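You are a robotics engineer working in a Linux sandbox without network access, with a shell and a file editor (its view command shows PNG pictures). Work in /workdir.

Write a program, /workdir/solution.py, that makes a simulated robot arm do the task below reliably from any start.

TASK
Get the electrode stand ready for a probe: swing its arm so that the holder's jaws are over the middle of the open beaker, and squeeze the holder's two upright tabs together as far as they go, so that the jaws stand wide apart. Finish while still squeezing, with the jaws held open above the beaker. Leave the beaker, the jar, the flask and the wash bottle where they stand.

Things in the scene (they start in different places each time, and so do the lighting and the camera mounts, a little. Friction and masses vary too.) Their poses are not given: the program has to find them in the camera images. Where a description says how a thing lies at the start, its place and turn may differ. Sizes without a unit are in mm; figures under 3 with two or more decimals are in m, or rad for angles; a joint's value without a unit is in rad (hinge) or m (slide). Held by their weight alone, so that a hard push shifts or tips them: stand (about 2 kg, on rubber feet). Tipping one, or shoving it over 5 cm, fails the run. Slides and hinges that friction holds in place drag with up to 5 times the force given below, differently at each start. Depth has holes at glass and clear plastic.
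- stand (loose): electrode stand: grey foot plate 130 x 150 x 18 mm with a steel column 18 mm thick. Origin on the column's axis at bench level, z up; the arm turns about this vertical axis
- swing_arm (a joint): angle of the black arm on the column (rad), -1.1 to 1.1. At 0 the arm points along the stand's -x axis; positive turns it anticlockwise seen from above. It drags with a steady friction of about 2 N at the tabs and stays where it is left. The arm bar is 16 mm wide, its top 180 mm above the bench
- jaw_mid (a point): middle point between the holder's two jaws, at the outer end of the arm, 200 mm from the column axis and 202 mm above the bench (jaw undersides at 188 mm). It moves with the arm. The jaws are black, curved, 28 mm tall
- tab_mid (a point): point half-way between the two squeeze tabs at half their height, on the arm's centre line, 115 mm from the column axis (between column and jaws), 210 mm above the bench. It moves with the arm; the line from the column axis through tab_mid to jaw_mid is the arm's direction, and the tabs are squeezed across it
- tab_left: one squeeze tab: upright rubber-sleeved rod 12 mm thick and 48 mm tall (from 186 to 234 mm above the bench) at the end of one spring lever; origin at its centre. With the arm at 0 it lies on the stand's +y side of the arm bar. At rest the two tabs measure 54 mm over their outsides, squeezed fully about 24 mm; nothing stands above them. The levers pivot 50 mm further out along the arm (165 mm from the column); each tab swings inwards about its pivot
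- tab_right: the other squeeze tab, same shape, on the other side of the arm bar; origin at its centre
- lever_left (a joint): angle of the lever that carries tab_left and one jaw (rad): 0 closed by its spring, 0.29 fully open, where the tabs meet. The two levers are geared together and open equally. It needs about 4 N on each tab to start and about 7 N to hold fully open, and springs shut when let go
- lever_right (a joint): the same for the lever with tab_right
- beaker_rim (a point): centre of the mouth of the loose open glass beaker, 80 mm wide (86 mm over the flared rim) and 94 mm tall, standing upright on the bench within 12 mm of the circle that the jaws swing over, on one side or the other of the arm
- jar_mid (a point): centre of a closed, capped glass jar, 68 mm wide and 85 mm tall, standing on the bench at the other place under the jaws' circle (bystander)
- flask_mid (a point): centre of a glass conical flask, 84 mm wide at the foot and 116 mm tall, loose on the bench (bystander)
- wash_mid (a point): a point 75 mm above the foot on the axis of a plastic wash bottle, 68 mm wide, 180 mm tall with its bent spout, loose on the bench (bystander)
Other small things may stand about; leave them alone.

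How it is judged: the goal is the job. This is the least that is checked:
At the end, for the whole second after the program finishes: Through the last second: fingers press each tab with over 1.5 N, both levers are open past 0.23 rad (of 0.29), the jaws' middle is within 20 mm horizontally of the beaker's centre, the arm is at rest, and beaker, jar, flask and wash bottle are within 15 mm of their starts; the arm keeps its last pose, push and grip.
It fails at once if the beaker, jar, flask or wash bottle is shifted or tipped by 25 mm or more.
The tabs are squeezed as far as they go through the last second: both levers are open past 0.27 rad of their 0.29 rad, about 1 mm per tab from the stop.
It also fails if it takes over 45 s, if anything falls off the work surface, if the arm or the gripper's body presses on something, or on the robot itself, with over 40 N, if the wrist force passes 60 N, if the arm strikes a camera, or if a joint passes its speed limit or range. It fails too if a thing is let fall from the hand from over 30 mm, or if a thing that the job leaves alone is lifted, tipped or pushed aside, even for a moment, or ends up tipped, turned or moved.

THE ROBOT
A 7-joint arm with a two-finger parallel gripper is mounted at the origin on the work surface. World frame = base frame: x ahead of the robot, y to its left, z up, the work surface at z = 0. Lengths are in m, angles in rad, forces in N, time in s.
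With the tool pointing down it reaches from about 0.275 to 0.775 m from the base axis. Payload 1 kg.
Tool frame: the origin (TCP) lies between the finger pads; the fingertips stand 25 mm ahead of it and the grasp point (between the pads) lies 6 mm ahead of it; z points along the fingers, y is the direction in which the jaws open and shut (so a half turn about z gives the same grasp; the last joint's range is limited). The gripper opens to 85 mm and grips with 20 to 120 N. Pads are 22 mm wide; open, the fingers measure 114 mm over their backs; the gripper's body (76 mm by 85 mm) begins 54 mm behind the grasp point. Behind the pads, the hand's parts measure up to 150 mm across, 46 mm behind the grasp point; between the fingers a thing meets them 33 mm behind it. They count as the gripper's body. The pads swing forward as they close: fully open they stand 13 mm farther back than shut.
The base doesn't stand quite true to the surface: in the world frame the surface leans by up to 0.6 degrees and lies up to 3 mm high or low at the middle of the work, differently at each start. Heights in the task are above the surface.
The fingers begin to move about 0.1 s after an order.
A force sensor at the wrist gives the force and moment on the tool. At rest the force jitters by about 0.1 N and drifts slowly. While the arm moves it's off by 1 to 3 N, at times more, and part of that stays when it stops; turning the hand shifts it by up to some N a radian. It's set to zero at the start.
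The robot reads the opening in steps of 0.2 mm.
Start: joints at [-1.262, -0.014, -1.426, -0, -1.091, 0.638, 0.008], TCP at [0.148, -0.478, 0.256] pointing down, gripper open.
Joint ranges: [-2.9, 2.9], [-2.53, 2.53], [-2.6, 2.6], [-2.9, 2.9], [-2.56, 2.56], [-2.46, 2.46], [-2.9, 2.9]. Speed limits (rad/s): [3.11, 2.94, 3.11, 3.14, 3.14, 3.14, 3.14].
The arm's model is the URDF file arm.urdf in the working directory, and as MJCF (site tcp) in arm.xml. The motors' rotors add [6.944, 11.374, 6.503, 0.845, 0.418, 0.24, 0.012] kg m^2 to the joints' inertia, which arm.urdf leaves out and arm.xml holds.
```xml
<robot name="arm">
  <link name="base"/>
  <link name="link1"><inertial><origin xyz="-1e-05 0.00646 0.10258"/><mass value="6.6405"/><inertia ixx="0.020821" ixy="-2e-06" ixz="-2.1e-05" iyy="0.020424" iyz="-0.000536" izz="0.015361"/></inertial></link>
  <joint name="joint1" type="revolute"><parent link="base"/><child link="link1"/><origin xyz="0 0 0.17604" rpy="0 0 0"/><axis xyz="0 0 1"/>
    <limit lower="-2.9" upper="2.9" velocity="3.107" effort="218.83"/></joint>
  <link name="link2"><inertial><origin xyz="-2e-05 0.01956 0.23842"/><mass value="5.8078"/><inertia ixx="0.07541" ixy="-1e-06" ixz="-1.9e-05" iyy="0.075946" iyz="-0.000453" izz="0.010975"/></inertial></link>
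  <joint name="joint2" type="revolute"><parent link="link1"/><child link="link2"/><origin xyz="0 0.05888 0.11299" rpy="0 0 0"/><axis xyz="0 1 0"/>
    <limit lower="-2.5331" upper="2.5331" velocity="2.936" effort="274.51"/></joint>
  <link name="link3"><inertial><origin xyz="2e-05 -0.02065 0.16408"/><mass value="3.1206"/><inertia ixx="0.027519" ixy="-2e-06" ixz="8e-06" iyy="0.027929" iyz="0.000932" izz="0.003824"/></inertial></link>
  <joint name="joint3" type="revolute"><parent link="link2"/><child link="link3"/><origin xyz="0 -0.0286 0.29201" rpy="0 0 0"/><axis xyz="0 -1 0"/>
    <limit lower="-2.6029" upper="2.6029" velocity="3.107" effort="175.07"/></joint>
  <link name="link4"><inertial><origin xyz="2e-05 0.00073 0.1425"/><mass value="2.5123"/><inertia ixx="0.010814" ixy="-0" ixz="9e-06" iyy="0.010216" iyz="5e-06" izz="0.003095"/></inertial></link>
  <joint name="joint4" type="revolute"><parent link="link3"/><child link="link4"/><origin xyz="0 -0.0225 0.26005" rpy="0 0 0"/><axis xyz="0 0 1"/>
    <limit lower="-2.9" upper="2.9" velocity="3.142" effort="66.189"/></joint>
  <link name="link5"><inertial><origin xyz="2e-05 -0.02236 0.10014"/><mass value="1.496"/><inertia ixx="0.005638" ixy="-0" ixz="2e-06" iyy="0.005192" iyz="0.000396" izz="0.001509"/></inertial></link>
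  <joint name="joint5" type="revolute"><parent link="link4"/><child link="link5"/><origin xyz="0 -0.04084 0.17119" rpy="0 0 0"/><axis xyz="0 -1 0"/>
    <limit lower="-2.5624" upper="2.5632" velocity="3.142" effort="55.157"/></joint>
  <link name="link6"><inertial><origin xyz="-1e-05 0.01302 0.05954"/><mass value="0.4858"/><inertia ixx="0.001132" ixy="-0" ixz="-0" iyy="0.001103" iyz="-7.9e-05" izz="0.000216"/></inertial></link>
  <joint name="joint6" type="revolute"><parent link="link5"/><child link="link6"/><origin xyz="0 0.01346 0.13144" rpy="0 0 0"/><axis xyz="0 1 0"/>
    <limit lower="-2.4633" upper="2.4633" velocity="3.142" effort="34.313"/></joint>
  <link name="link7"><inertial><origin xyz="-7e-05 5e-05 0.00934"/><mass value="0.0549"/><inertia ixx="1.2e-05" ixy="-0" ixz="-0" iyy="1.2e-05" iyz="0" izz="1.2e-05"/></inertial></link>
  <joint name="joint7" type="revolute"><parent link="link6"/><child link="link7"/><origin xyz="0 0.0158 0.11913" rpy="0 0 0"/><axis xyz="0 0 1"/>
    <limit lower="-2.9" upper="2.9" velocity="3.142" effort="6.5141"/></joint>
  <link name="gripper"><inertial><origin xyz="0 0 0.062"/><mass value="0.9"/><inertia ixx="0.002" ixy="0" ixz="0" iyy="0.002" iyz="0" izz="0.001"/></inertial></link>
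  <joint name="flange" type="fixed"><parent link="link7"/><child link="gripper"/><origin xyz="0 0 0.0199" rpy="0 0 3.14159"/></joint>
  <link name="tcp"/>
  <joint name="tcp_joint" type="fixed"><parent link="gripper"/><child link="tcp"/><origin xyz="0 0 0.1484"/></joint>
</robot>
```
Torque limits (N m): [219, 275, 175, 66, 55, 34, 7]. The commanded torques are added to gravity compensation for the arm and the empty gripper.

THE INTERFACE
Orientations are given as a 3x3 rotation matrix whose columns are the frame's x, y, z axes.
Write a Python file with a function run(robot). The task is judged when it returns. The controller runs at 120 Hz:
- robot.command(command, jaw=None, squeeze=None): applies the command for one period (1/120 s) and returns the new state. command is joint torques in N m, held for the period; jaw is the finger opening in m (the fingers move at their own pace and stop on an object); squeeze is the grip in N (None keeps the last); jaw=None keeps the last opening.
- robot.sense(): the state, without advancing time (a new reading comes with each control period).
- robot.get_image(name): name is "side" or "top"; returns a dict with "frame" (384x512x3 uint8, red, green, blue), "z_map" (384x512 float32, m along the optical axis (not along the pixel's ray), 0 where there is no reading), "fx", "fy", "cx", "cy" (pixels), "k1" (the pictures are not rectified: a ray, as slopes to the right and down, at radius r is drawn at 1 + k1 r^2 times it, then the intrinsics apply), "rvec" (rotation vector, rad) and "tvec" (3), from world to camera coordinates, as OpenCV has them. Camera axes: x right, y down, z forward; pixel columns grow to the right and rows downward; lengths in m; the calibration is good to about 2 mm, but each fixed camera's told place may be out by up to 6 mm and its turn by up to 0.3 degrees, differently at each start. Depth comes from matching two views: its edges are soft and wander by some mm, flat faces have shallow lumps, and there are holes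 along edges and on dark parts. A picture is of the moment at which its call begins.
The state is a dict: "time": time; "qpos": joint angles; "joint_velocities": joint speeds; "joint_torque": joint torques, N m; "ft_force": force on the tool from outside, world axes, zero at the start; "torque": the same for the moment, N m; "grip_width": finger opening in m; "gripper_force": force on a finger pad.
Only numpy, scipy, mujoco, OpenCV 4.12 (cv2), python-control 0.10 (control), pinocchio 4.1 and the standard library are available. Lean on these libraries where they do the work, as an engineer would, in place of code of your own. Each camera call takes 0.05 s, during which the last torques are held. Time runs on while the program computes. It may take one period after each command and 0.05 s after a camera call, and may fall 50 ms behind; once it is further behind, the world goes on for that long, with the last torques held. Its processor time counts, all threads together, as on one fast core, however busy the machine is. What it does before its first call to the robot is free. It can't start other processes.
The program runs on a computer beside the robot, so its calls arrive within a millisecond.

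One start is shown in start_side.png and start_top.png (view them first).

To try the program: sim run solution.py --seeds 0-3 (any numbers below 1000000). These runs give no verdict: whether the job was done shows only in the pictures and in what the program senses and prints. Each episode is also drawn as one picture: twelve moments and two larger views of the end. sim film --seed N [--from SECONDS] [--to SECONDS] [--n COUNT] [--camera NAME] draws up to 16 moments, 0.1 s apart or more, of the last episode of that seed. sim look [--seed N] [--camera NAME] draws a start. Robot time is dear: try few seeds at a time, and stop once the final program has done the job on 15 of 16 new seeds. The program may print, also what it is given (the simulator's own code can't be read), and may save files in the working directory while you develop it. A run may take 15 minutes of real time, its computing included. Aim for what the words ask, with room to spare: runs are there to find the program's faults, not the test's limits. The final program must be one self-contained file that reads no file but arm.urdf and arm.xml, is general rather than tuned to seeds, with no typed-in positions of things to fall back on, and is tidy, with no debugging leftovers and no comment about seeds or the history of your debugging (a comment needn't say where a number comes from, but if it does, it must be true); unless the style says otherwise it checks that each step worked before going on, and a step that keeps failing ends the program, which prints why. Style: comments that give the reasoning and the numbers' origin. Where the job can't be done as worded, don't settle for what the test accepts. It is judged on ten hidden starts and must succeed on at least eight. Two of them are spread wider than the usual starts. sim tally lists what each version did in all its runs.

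View /workdir/start_side.png

View /workdir/start_top.png

```bash
cd /workdir; ls -la; cat arm.xml; sim --help; nproc; python -V
```

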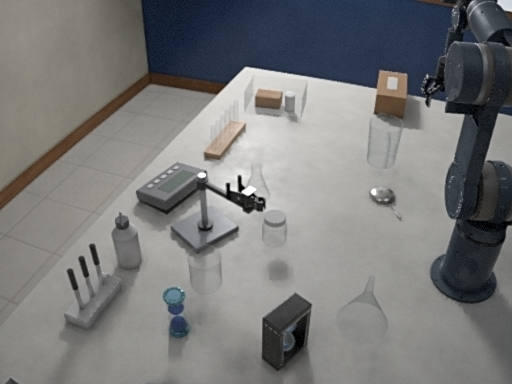

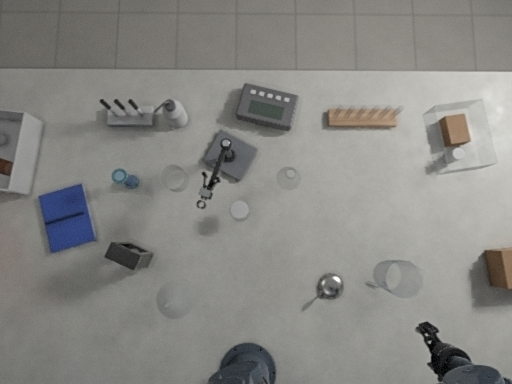

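```text
total 504
drwxr-xr-x  3 agent agent   4096 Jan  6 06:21 .
drwxr-xr-x 23 root  root    4096 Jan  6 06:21 ..
-rw-r--r--  1 agent agent   3490 Jan  1  1970 arm.urdf
-rw-r--r--  1 agent agent   2422 Jan  1  1970 arm.xml
drwxr-xr-x  2 agent agent   4096 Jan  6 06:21 pics
-rw-r--r--  1 agent agent 251570 Jan  1  1970 start_side.png
-rw-r--r--  1 agent agent 237763 Jan  1  1970 start_top.png
<mujoco model="arm">
  <compiler angle="radian" eulerseq="XYZ"/>
  <worldbody>
    <body name="link1" pos="0 0 0.17604" euler="0 0 0">
      <joint name="joint1" axis="0 0 1" range="-2.9 2.9" armature="6.94"/>
      <inertial pos="-1e-05 0.00646 0.10258" mass="6.6405" fullinertia="0.020821 0.020424 0.015361 -2e-06 -2.1e-05 -0.000536"/>
      <body name="link2" pos="0 0.05888 0.11299" euler="0 0 0">
        <joint name="joint2" axis="0 1 0" range="-2.5331 2.5331" armature="11.4"/>
        <inertial pos="-2e-05 0.01956 0.23842" mass="5.8078" fullinertia="0.07541 0.075946 0.010975 -1e-06 -1.9e-05 -0.000453"/>
        <body name="link3" pos="0 -0.0286 0.29201" euler="0 0 0">
          <joint name="joint3" axis="0 -1 0" range="-2.6029 2.6029" armature="6.5"/>
          <inertial pos="2e-05 -0.02065 0.16408" mass="3.1206" fullinertia="0.027519 0.027929 0.003824 -2e-06 8e-06 0.000932"/>
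          <body name="link4" pos="0 -0.0225 0.26005" euler="0 0 0">
            <joint name="joint4" axis="0 0 1" range="-2.9 2.9" armature="0.845"/>
            <inertial pos="2e-05 0.00073 0.1425" mass="2.5123" fullinertia="0.010814 0.010216 0.003095 -0 9e-06 5e-06"/>
            <body name="link5" pos="0 -0.04084 0.17119" euler="0 0 0">
              <joint name="joint5" axis="0 -1 0" range="-2.5624 2.5632" armature="0.418"/>
              <inertial pos="2e-05 -0.02236 0.10014" mass="1.496" fullinertia="0.005638 0.005192 0.001509 -0 2e-06 0.000396"/>
              <body name="link6" pos="0 0.01346 0.13144" euler="0 0 0">
                <joint name="joint6" axis="0 1 0" range="-2.4633 2.4633" armature="0.24"/>
                <inertial pos="-1e-05 0.01302 0.05954" mass="0.4858" fullinertia="0.001132 0.001103 0.000216 -0 -0 -7.9e-05"/>
                <body name="link7" pos="0 0.0158 0.11913" euler="0 0 0">
                  <joint name="joint7" axis="0 0 1" range="-2.9 2.9" armature="0.0121"/>
                  <inertial pos="-7e-05 5e-05 0.00934" mass="0.0549" fullinertia="1.2e-05 1.2e-05 1.2e-05 -0 -0 0"/>
                  <body name="gripper" pos="0 0 0.0199" euler="0 0 3.14159">
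                    <inertial pos="0 0 0.062" mass="0.9" diaginertia="0.002 0.002 0.001"/>
                    <site name="tcp" pos="0 0 0.1484"/>
                  </body>
                </body>
              </body>
            </body>
          </body>
        </body>
      </body>
    </body>
  </worldbody>
</mujoco>usage: sim [-h] {run,look,film,tally} ...

positional arguments:
  {run,look,film,tally}

options:
  -h, --help            show this help message and exit
4
Python 3.13.15
```

```bash
cd /workdir; sim run --help; sim look --help; sim film --help; sim tally --help; ls pics; python -c "import matplotlib" ; pip list 2>/dev/null
```

```text
usage: sim run [-h] [--seeds SEEDS] [--film] program

positional arguments:
  program

options:
  -h, --help     show this help message and exit
  --seeds SEEDS
  --film
usage: sim look [-h] [--seed SEED] [--camera CAMERA]

options:
  -h, --help       show this help message and exit
  --seed SEED
  --camera CAMERA
usage: sim film [-h] [--seed SEED] [--from START] [--to STOP] [--n N]
                [--camera CAMERA]

options:
  -h, --help       show this help message and exit
  --seed SEED
  --from START
  --to STOP
  --n N
  --camera CAMERA
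usage: sim tally [-h] [program]

positional arguments:
  program

options:
  -h, --help  show this help message and exit
```

```bash
cd /workdir; mkdir -p data; cat > capture.py <<'E'
import numpy as np, pickle, os, time
def run(robot):
    s=robot.sense()
    out={'s':s,'top':[],'side':[]}
    for i in range(4):
        for c in('top','side'):
            out[c].append(robot.get_image(c))
    print(robot.sense())
    pickle.dump(out,open('data/c%d.pkl'%time.time_ns(),'wb'))
E
time sim run capture.py --seeds 0-3; ls -la data pics; sim look --seed 1; ls pics
```

```text
seed 0: ran (1.89 s, 0.19 s of it while the program computed)
  peaks (forces smoothed over 0.04 s; joint_speed as a share of its limit): {'wrist_N': 0.03, 'joint_speed': 0.0}
  printed:
    {'time': 0.5917, 'qpos': array([-1.26239967e+00, -1.37570090e-02, -1.42677359e+00,  5.54406860e-05,
           -1.09149572e+00,  6.38400372e-01,  7.59931325e-03]), 'joint_velocities': array([ 0.0005454 , -0.00067555, -0.00091225,  0.00022282, -0.00029263,
           -0.00170137,  0.00047635]), 'joint_torque': array([-4.63786519e-02, -2.82772281e+01,  2.90141054e+01, -1.06380733e+00,
            2.02719039e+00,  6.08653277e-03, -9.72637324e-03]), 'ft_force': array([-0.06841676,  0.0642338 , -0.03425736]), 'torque': array([ 0.01045773, -0.002245  ,  0.0001144 ]), 'gripper_force': 0.0, 'grip_width': 0.08544}
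seed 1: ran (1.92 s, 0.22 s of it while the program computed)
  peaks (forces smoothed over 0.04 s; joint_speed as a share of its limit): {'wrist_N': 0.04, 'joint_speed': 0.0}
  printed:
    {'time': 0.6167, 'qpos': array([-1.26240624e+00, -1.37526786e-02, -1.42677388e+00,  5.38896646e-05,
           -1.09149701e+00,  6.38401607e-01,  7.60247846e-03]), 'joint_velocities': array([-0.00079967, -0.00119207,  0.00056458, -0.00019715, -0.000112  ,
           -0.00045553, -0.00020129]), 'joint_torque': array([ 2.35961384e-01, -2.84054008e+01,  2.90131767e+01, -1.01910884e+00,
            1.98758277e+00, -1.28369955e-02, -5.90676400e-03]), 'ft_force': array([ 0.0160356 , -0.00916898, -0.00665469]), 'torque': array([ 0.00862141, -0.00136251,  0.00200961]), 'gripper_force': 0.0, 'grip_width': 0.08544}
seed 2: ran (1.77 s, 0.07 s of it while the program computed)
  peaks (forces smoothed over 0.04 s; joint_speed as a share of its limit): {'wrist_N': 0.02, 'joint_speed': 0.0}
  printed:
    {'time': 0.4667, 'qpos': array([-1.26239661e+00, -1.37544351e-02, -1.42677415e+00,  5.72648600e-05,
           -1.09149640e+00,  6.38401723e-01,  7.59836723e-03]), 'joint_velocities': array([ 6.28220312e-05, -2.14030665e-04, -3.16854289e-04,  6.52870349e-04,
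            3.30929530e-04, -4.40610779e-04,  1.54948132e-03]), 'joint_torque': array([-1.31778273e-01, -2.82245553e+01,  2.89837181e+01, -1.07273308e+00,
            1.98134408e+00, -7.56233951e-03,  9.33414916e-03]), 'ft_force': array([ 0.07176001, -0.06461611, -0.03867393]), 'torque': array([-0.00045327,  0.00406717,  0.00097166]), 'gripper_force': 0.0, 'grip_width': 0.08544}
seed 3: ran (1.84 s, 0.14 s of it while the program computed)
  peaks (forces smoothed over 0.04 s; joint_speed as a share of its limit): {'wrist_N': 0.02, 'joint_speed': 0.0}
  printed:
    {'time': 0.5417, 'qpos': array([-1.26239526e+00, -1.37512761e-02, -1.42677346e+00,  5.86701296e-05,
           -1.09149492e+00,  6.38397301e-01,  7.60069104e-03]), 'joint_velocities': array([ 3.48369616e-04, -4.95101151e-04,  3.65199594e-04,  5.68585914e-05,
           -1.96204844e-05, -7.06984544e-05, -2.28352931e-04]), 'joint_torque': array([-2.90593361e-01, -2.84886971e+01,  2.89851124e+01, -1.13527813e+00,
            1.99661279e+00,  9.02609296e-03,  2.26686005e-02]), 'ft_force': array([-0.03335907, -0.00341577, -0.0211266 ]), 'torque': array([-0.00287966,  0.0030517 , -0.00232649]), 'gripper_force': 0.0, 'grip_width': 0.08544}
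4 run
data:
total 43032
drwxr-xr-x 2 agent agent     4096 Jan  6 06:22 .
drwxr-xr-x 5 agent agent     4096 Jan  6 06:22 ..
-rw-r--r-- 1 agent agent 11012948 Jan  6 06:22 c1799216568157632363.pkl
-rw-r--r-- 1 agent agent 11012948 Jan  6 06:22 c1799216568680879469.pkl
-rw-r--r-- 1 agent agent 11012948 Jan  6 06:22 c1799216570254446531.pkl
-rw-r--r-- 1 agent agent 11012948 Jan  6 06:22 c1799216572006253802.pkl

pics:
total 8
drwxr-xr-x 2 agent agent 4096 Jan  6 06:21 .
drwxr-xr-x 5 agent agent 4096 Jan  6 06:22 ..
picture: /workdir/pics/look_1.png
look_1.png

real	0m49.143s
user	0m0.085s
sys	0m0.041s
```

```bash
cd /workdir; cat > v.py <<'E'
import numpy as np,cv2,pickle,glob
np.set_printoptions(precision=4,suppress=True)
F=sorted(glob.glob('data/c*.pkl'))
def cloud(im,z=None):
    z=im['z_map'] if z is None else z
    K=np.array([[im['fx'],0,im['cx']],[0,im['fy'],im['cy']],[0,0,1]])
    u,v=np.meshgrid(np.arange(512.),np.arange(384.))
    r=cv2.undistortPoints(np.stack([u,v],-1).reshape(-1,1,2),K,np.array([im['k1'],0,0,0])).reshape(384,512,2)
    R=cv2.Rodrigues(np.array(im['rvec'],float))[0]
    P=np.dstack([r*z[...,None],z])
    return (P-np.array(im['tvec']))@R
def proj(im,P):
    K=np.array([[im['fx'],0,im['cx']],[0,im['fy'],im['cy']],[0,0,1]])
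    return cv2.projectPoints(np.array(P,float).reshape(-1,3),np.array(im['rvec'],float),np.array(im['tvec'],float),K,np.array([im['k1'],0,0,0]))[0][:,0]
if __name__=='__main__':
  for i,f in enumerate(F):
    d=pickle.load(open(f,'rb'));rows=[]
    for c in('top','side'):
        im=d[c][0]
        R=cv2.Rodrigues(np.array(im['rvec'],float))[0]
        print(c,{k:v for k,v in im.items() if k not in('frame','z_map')},-R.T@im['tvec'])
        print(np.std([x['frame'].astype(float) for x in d[c]],0).mean(), np.median(np.std([x['z_map'] for x in d[c]],0)))
        P=cloud(im);h=cv2.applyColorMap(np.clip((P[...,2]+.02)/.27*255,0,255).astype('u1'),cv2.COLORMAP_TURBO);h[im['z_map']==0]=0
        fr=np.mean([x['frame'] for x in d[c]],0).astype('u1')[...,::-1]
        u,v=proj(im,[.55,0,.08])[0].astype(int)
        sl=np.s_[max(v-100,0):v+100,u-130:u+130]
        rows.append(np.hstack([cv2.resize(a[sl],(910,700),interpolation=cv2.INTER_CUBIC if a is fr else 0) for a in(fr,h)]))
    cv2.imwrite('pics/d%d.png'%i,np.vstack(rows))
E
python v.py
```

View /workdir/pics/d0.png

View /workdir/pics/d1.png

View /workdir/pics/look_1.png

```text
top {'fx': 374.99252971557024, 'fy': 374.99252971557024, 'cx': 256.16992845618086, 'cy': 188.36435215124575, 'k1': 0.0007005459348829194, 'rvec': array([ 2.1151, -2.1583,  0.1701]), 'tvec': array([-0.0093,  0.617 ,  1.2076])} [ 0.4155 -0.022   1.2907]
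1.3523797542778346 0.0022871261
side {'fx': 518.7259560544331, 'fy': 518.7259560544331, 'cx': 252.79511318939572, 'cy': 185.2868559309302, 'k1': -0.24118959402620085, 'rvec': array([ 0.45  , -2.6294,  1.3255]), 'tvec': array([0.5605, 0.2414, 1.326 ])} [0.2073 1.0557 0.9865]
1.6475063818689928 0.003182125
top {'fx': 374.99252971557024, 'fy': 374.99252971557024, 'cx': 256.16992845618086, 'cy': 188.36435215124575, 'k1': 0.0007005459348829194, 'rvec': array([ 2.1284, -2.1447,  0.1681]), 'tvec': array([-0.0325,  0.6201,  1.1873])} [ 0.4226 -0.0404  1.2709]
1.2832661726318932 0.0022553871
side {'fx': 518.7259560544331, 'fy': 518.7259560544331, 'cx': 252.79511318939572, 'cy': 185.2868559309302, 'k1': -0.24118959402620085, 'rvec': array([ 0.5032, -2.6241,  1.3344]), 'tvec': array([0.5486, 0.2678, 1.3024])} [0.1998 1.0354 0.9782]
1.2114548231532365 0.0034436847
top {'fx': 374.99252971557024, 'fy': 374.99252971557024, 'cx': 256.16992845618086, 'cy': 188.36435215124575, 'k1': 0.0007005459348829194, 'rvec': array([ 2.1606, -2.1261,  0.199 ]), 'tvec': array([-0.0471,  0.6216,  1.207 ])} [ 0.414  -0.0147  1.2938]
1.4147540531629812 0.002334306
side {'fx': 518.7259560544331, 'fy': 518.7259560544331, 'cx': 252.79511318939572, 'cy': 185.2868559309302, 'k1': -0.24118959402620085, 'rvec': array([ 0.4925, -2.6215,  1.3152]), 'tvec': array([0.5647, 0.267 , 1.3335])} [0.1937 1.0521 1.0119]
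1.1738588963962182 0.0036200504
top {'fx': 374.99252971557024, 'fy': 374.99252971557024, 'cx': 256.16992845618086, 'cy': 188.36435215124575, 'k1': 0.0007005459348829194, 'rvec': array([ 2.1655, -2.117 ,  0.1423]), 'tvec': array([-0.0234,  0.597 ,  1.2186])} [ 0.4165 -0.0263  1.2914]
1.310604536982499 0.0022823897
side {'fx': 518.7259560544331, 'fy': 518.7259560544331, 'cx': 252.79511318939572, 'cy': 185.2868559309302, 'k1': -0.24118959402620085, 'rvec': array([ 0.4748, -2.5962,  1.3673]), 'tvec': array([0.5361, 0.2693, 1.3157])} [0.1695 1.0619 0.9668]
1.2283002074084033 0.0032482727
```

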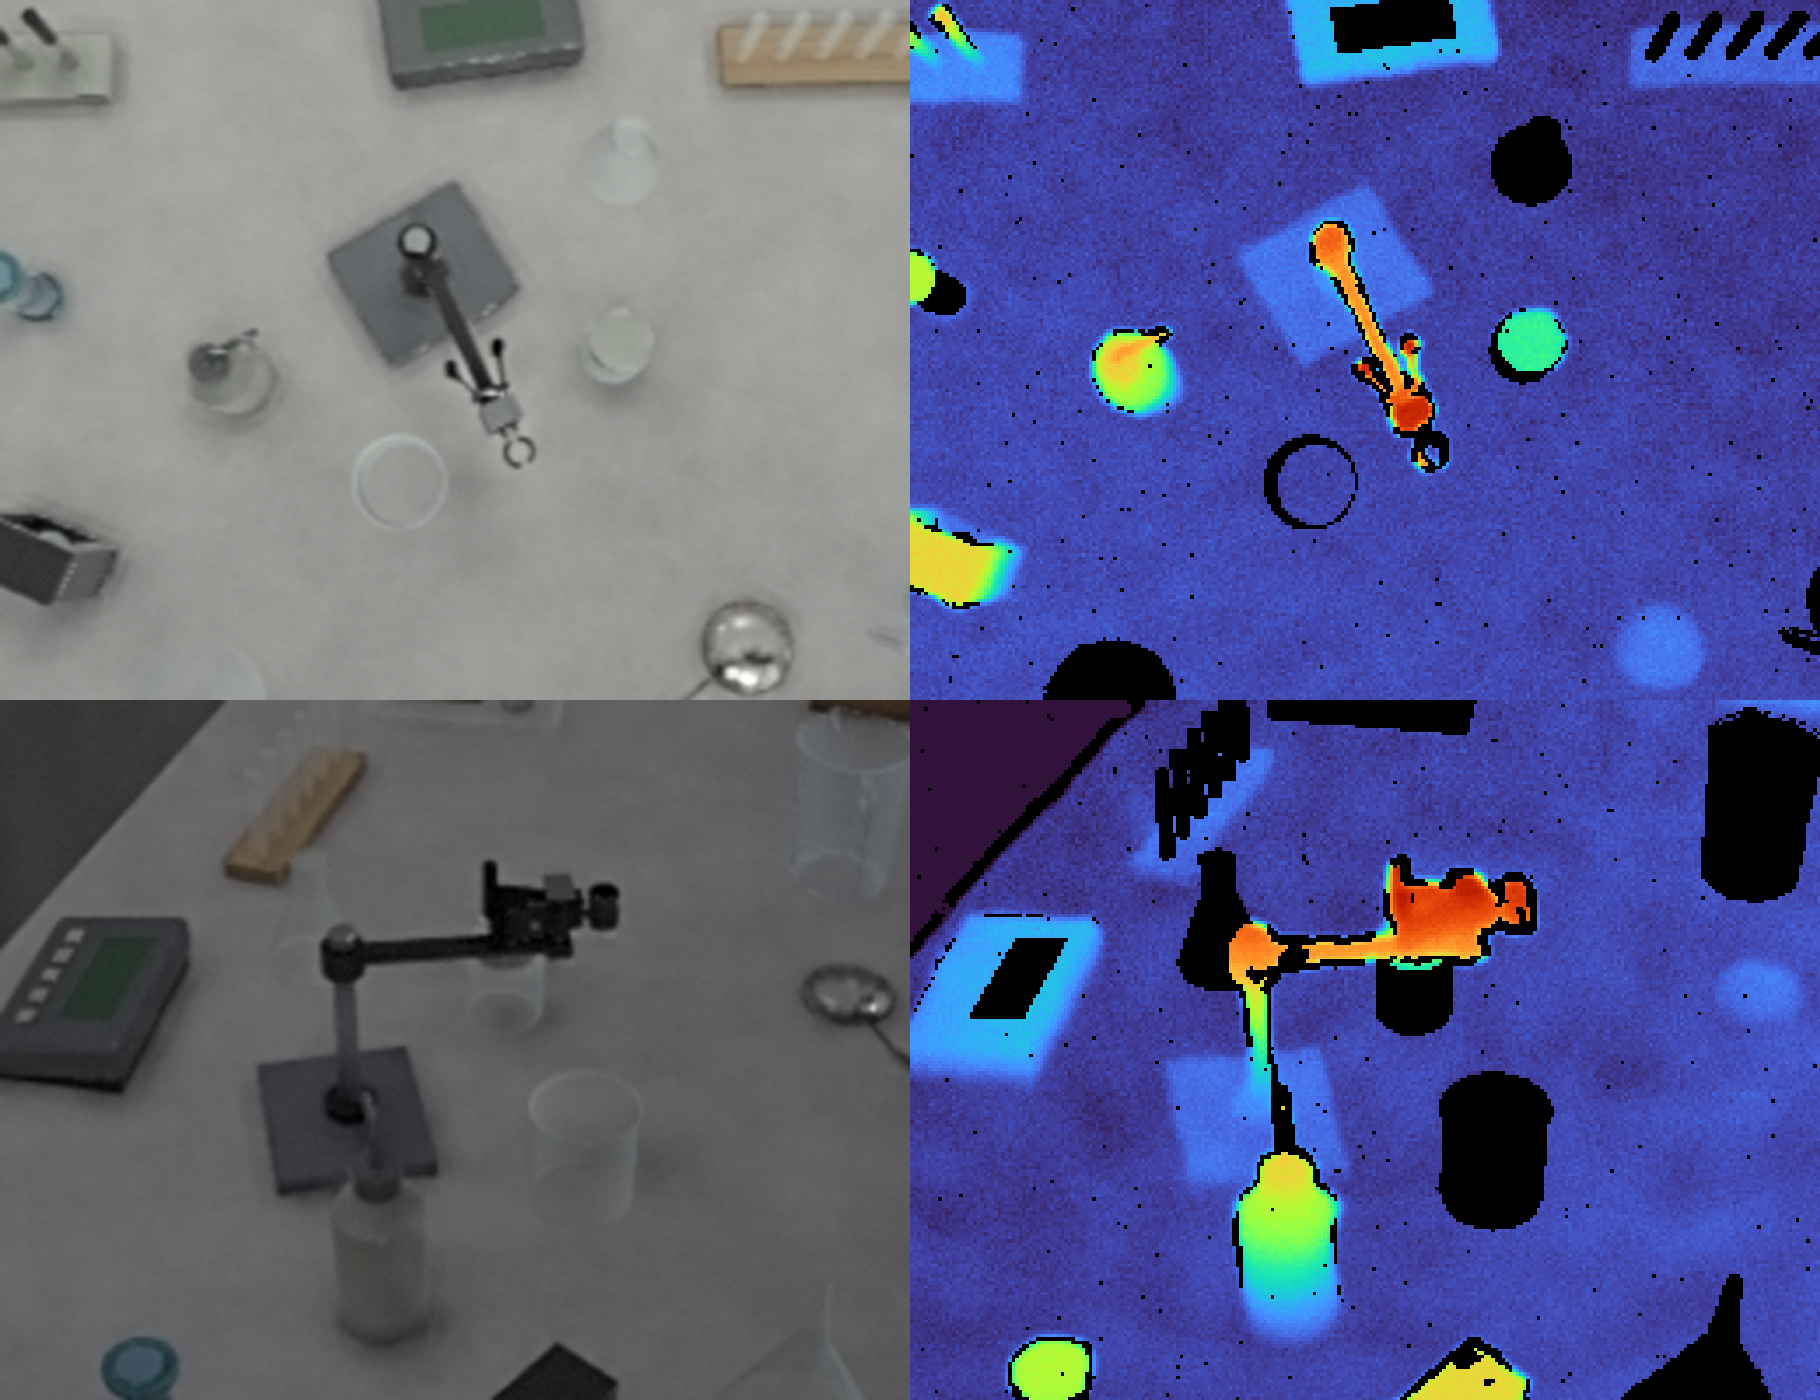

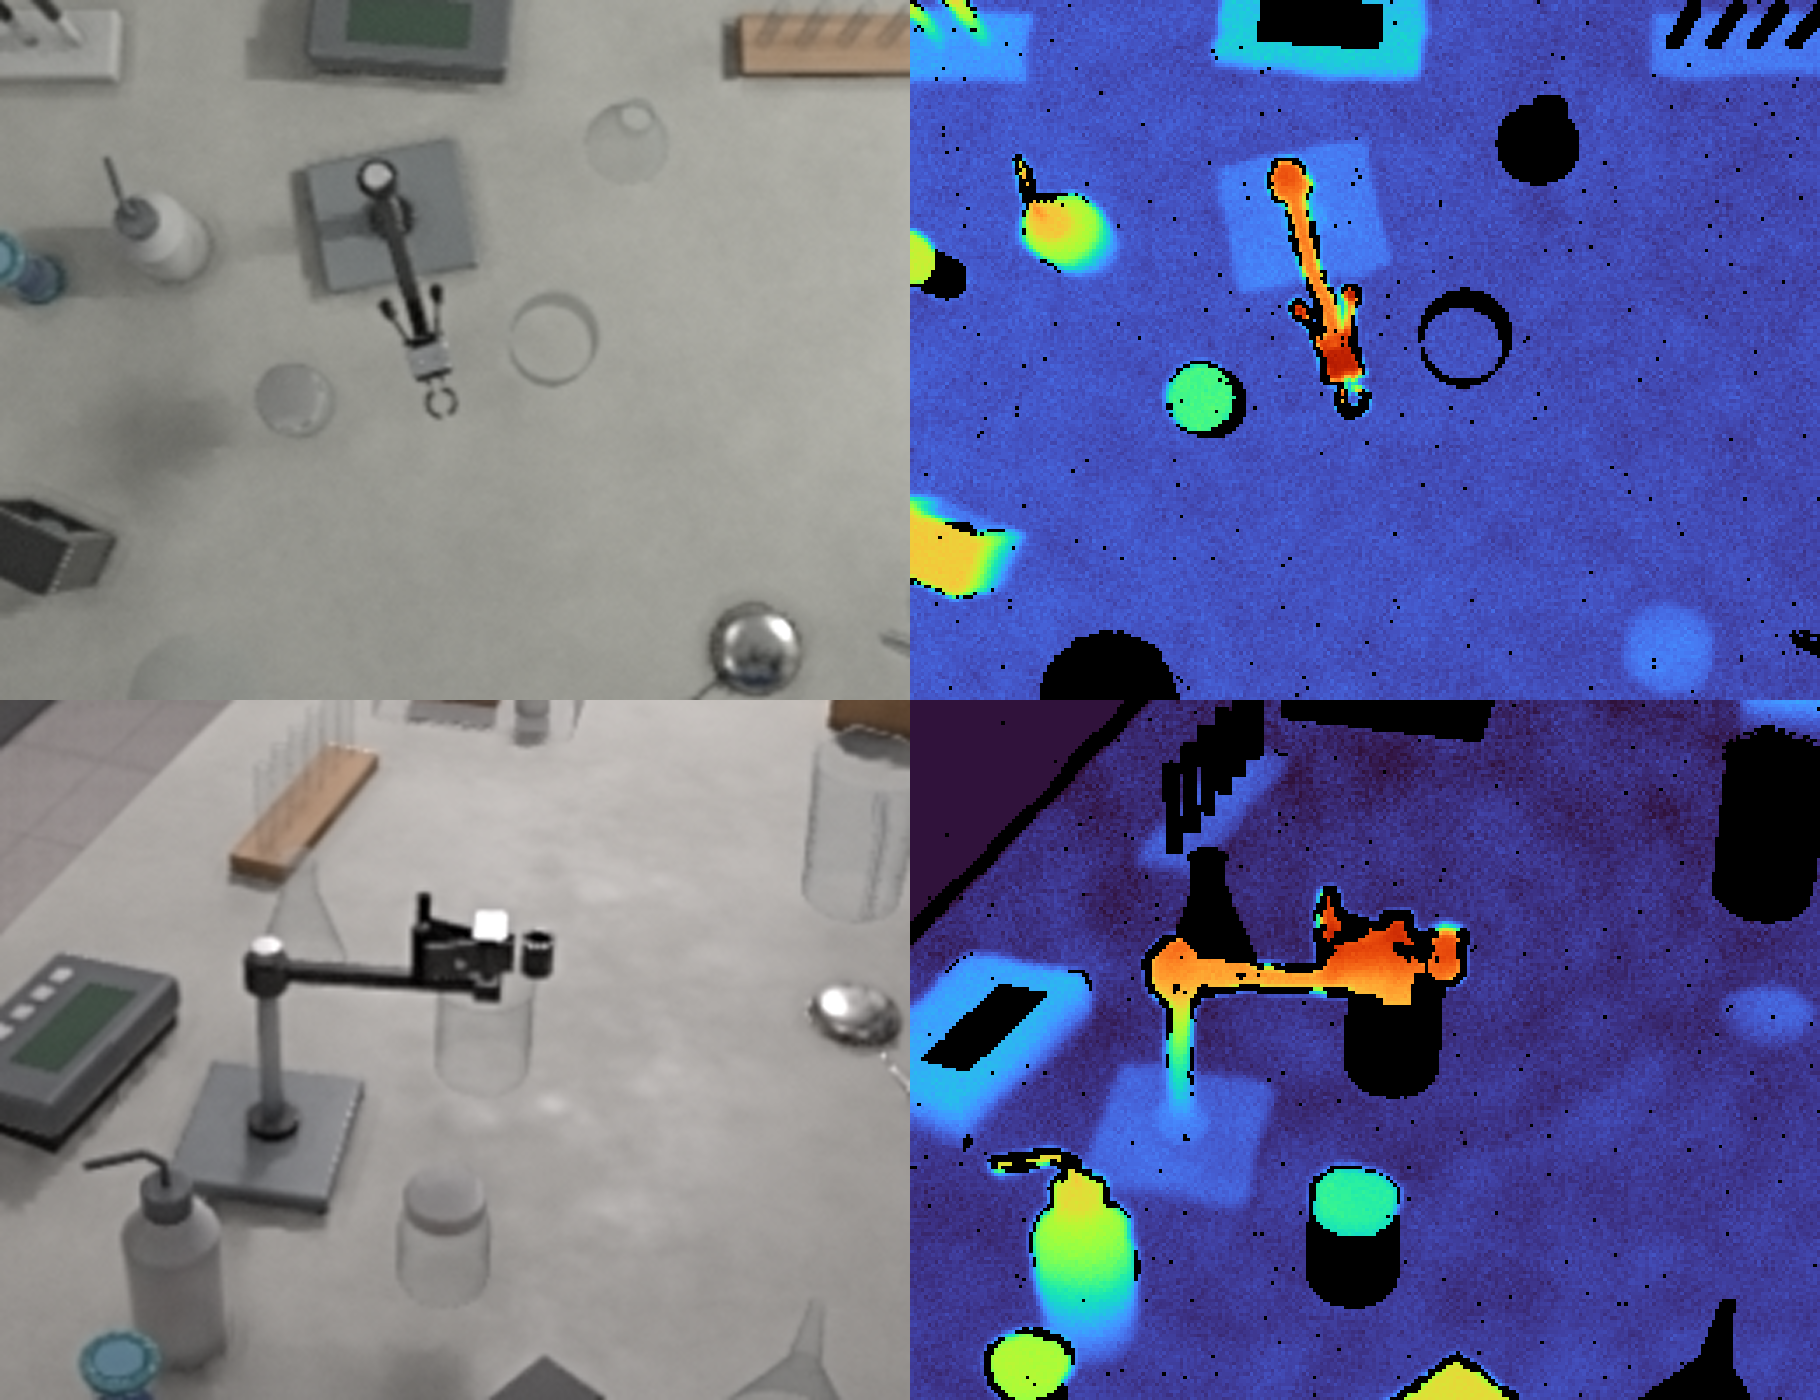

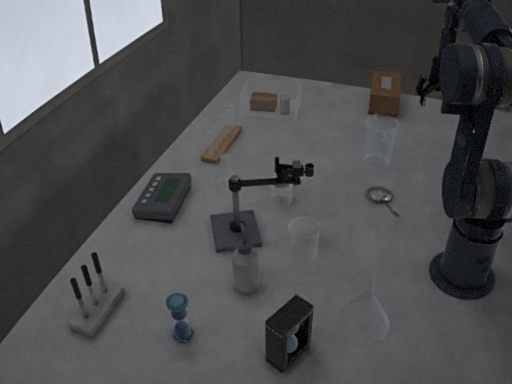

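```bash
cd /workdir; cat > v2.py <<'E'
from v import *
from scipy import ndimage as ni
rows=[]
for f in F:
    d=pickle.load(open(f,'rb'));row=[]
    im=d['top'][0];P=cloud(im);m=(im['z_map']>0)&(P[...,2]>.2)&(P[...,2]<.26)&(abs(P[...,1])<.2)&(P[...,0]>.3)&(P[...,0]<.7)
    c=np.median(P[m],0);print(c,np.sort(P[m][:,2])[-40::5])
    for n in('top','side'):
        im=d[n][0];fr=np.mean([x['frame'] for x in d[n]],0)[...,::-1]
        fr=(255*(fr/np.percentile(fr,95)).clip(0,1)**.6).astype('u1')
        u,v=proj(im,c+[.03,0,-.02])[0].astype(int)
        row.append(cv2.resize(fr[v-45:v+45,u-50:u+50],None,fx=5,fy=5,interpolation=cv2.INTER_CUBIC))
        if n=='top':
            h=cv2.applyColorMap(np.clip((P[...,2]-.15)/.1*255,0,255).astype('u1'),cv2.COLORMAP_TURBO);h[im['z_map']==0]=0
            row.append(cv2.resize(h[v-45:v+45,u-50:u+50],None,fx=5,fy=5,interpolation=0))
    rows.append(np.hstack(row))
cv2.imwrite('pics/z.png',np.vstack(rows))
E
python v2.py
```

View /workdir/pics/z.png

View /workdir/pics/d2.png

```text
[ 0.4863 -0.0347  0.2201] [0.2204 0.2211 0.2216 0.2219 0.2224 0.223  0.2235 0.2252]
[0.5351 0.0195 0.2202] [0.2246 0.2253 0.2257 0.227  0.2276 0.2282 0.2289 0.2299]
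[ 0.5242 -0.0189  0.2208] [0.2234 0.2247 0.226  0.2264 0.2268 0.2275 0.2287 0.2299]
[ 0.4724 -0.1321  0.2202] [0.2215 0.2223 0.2227 0.2232 0.224  0.2245 0.2253 0.2258]
```

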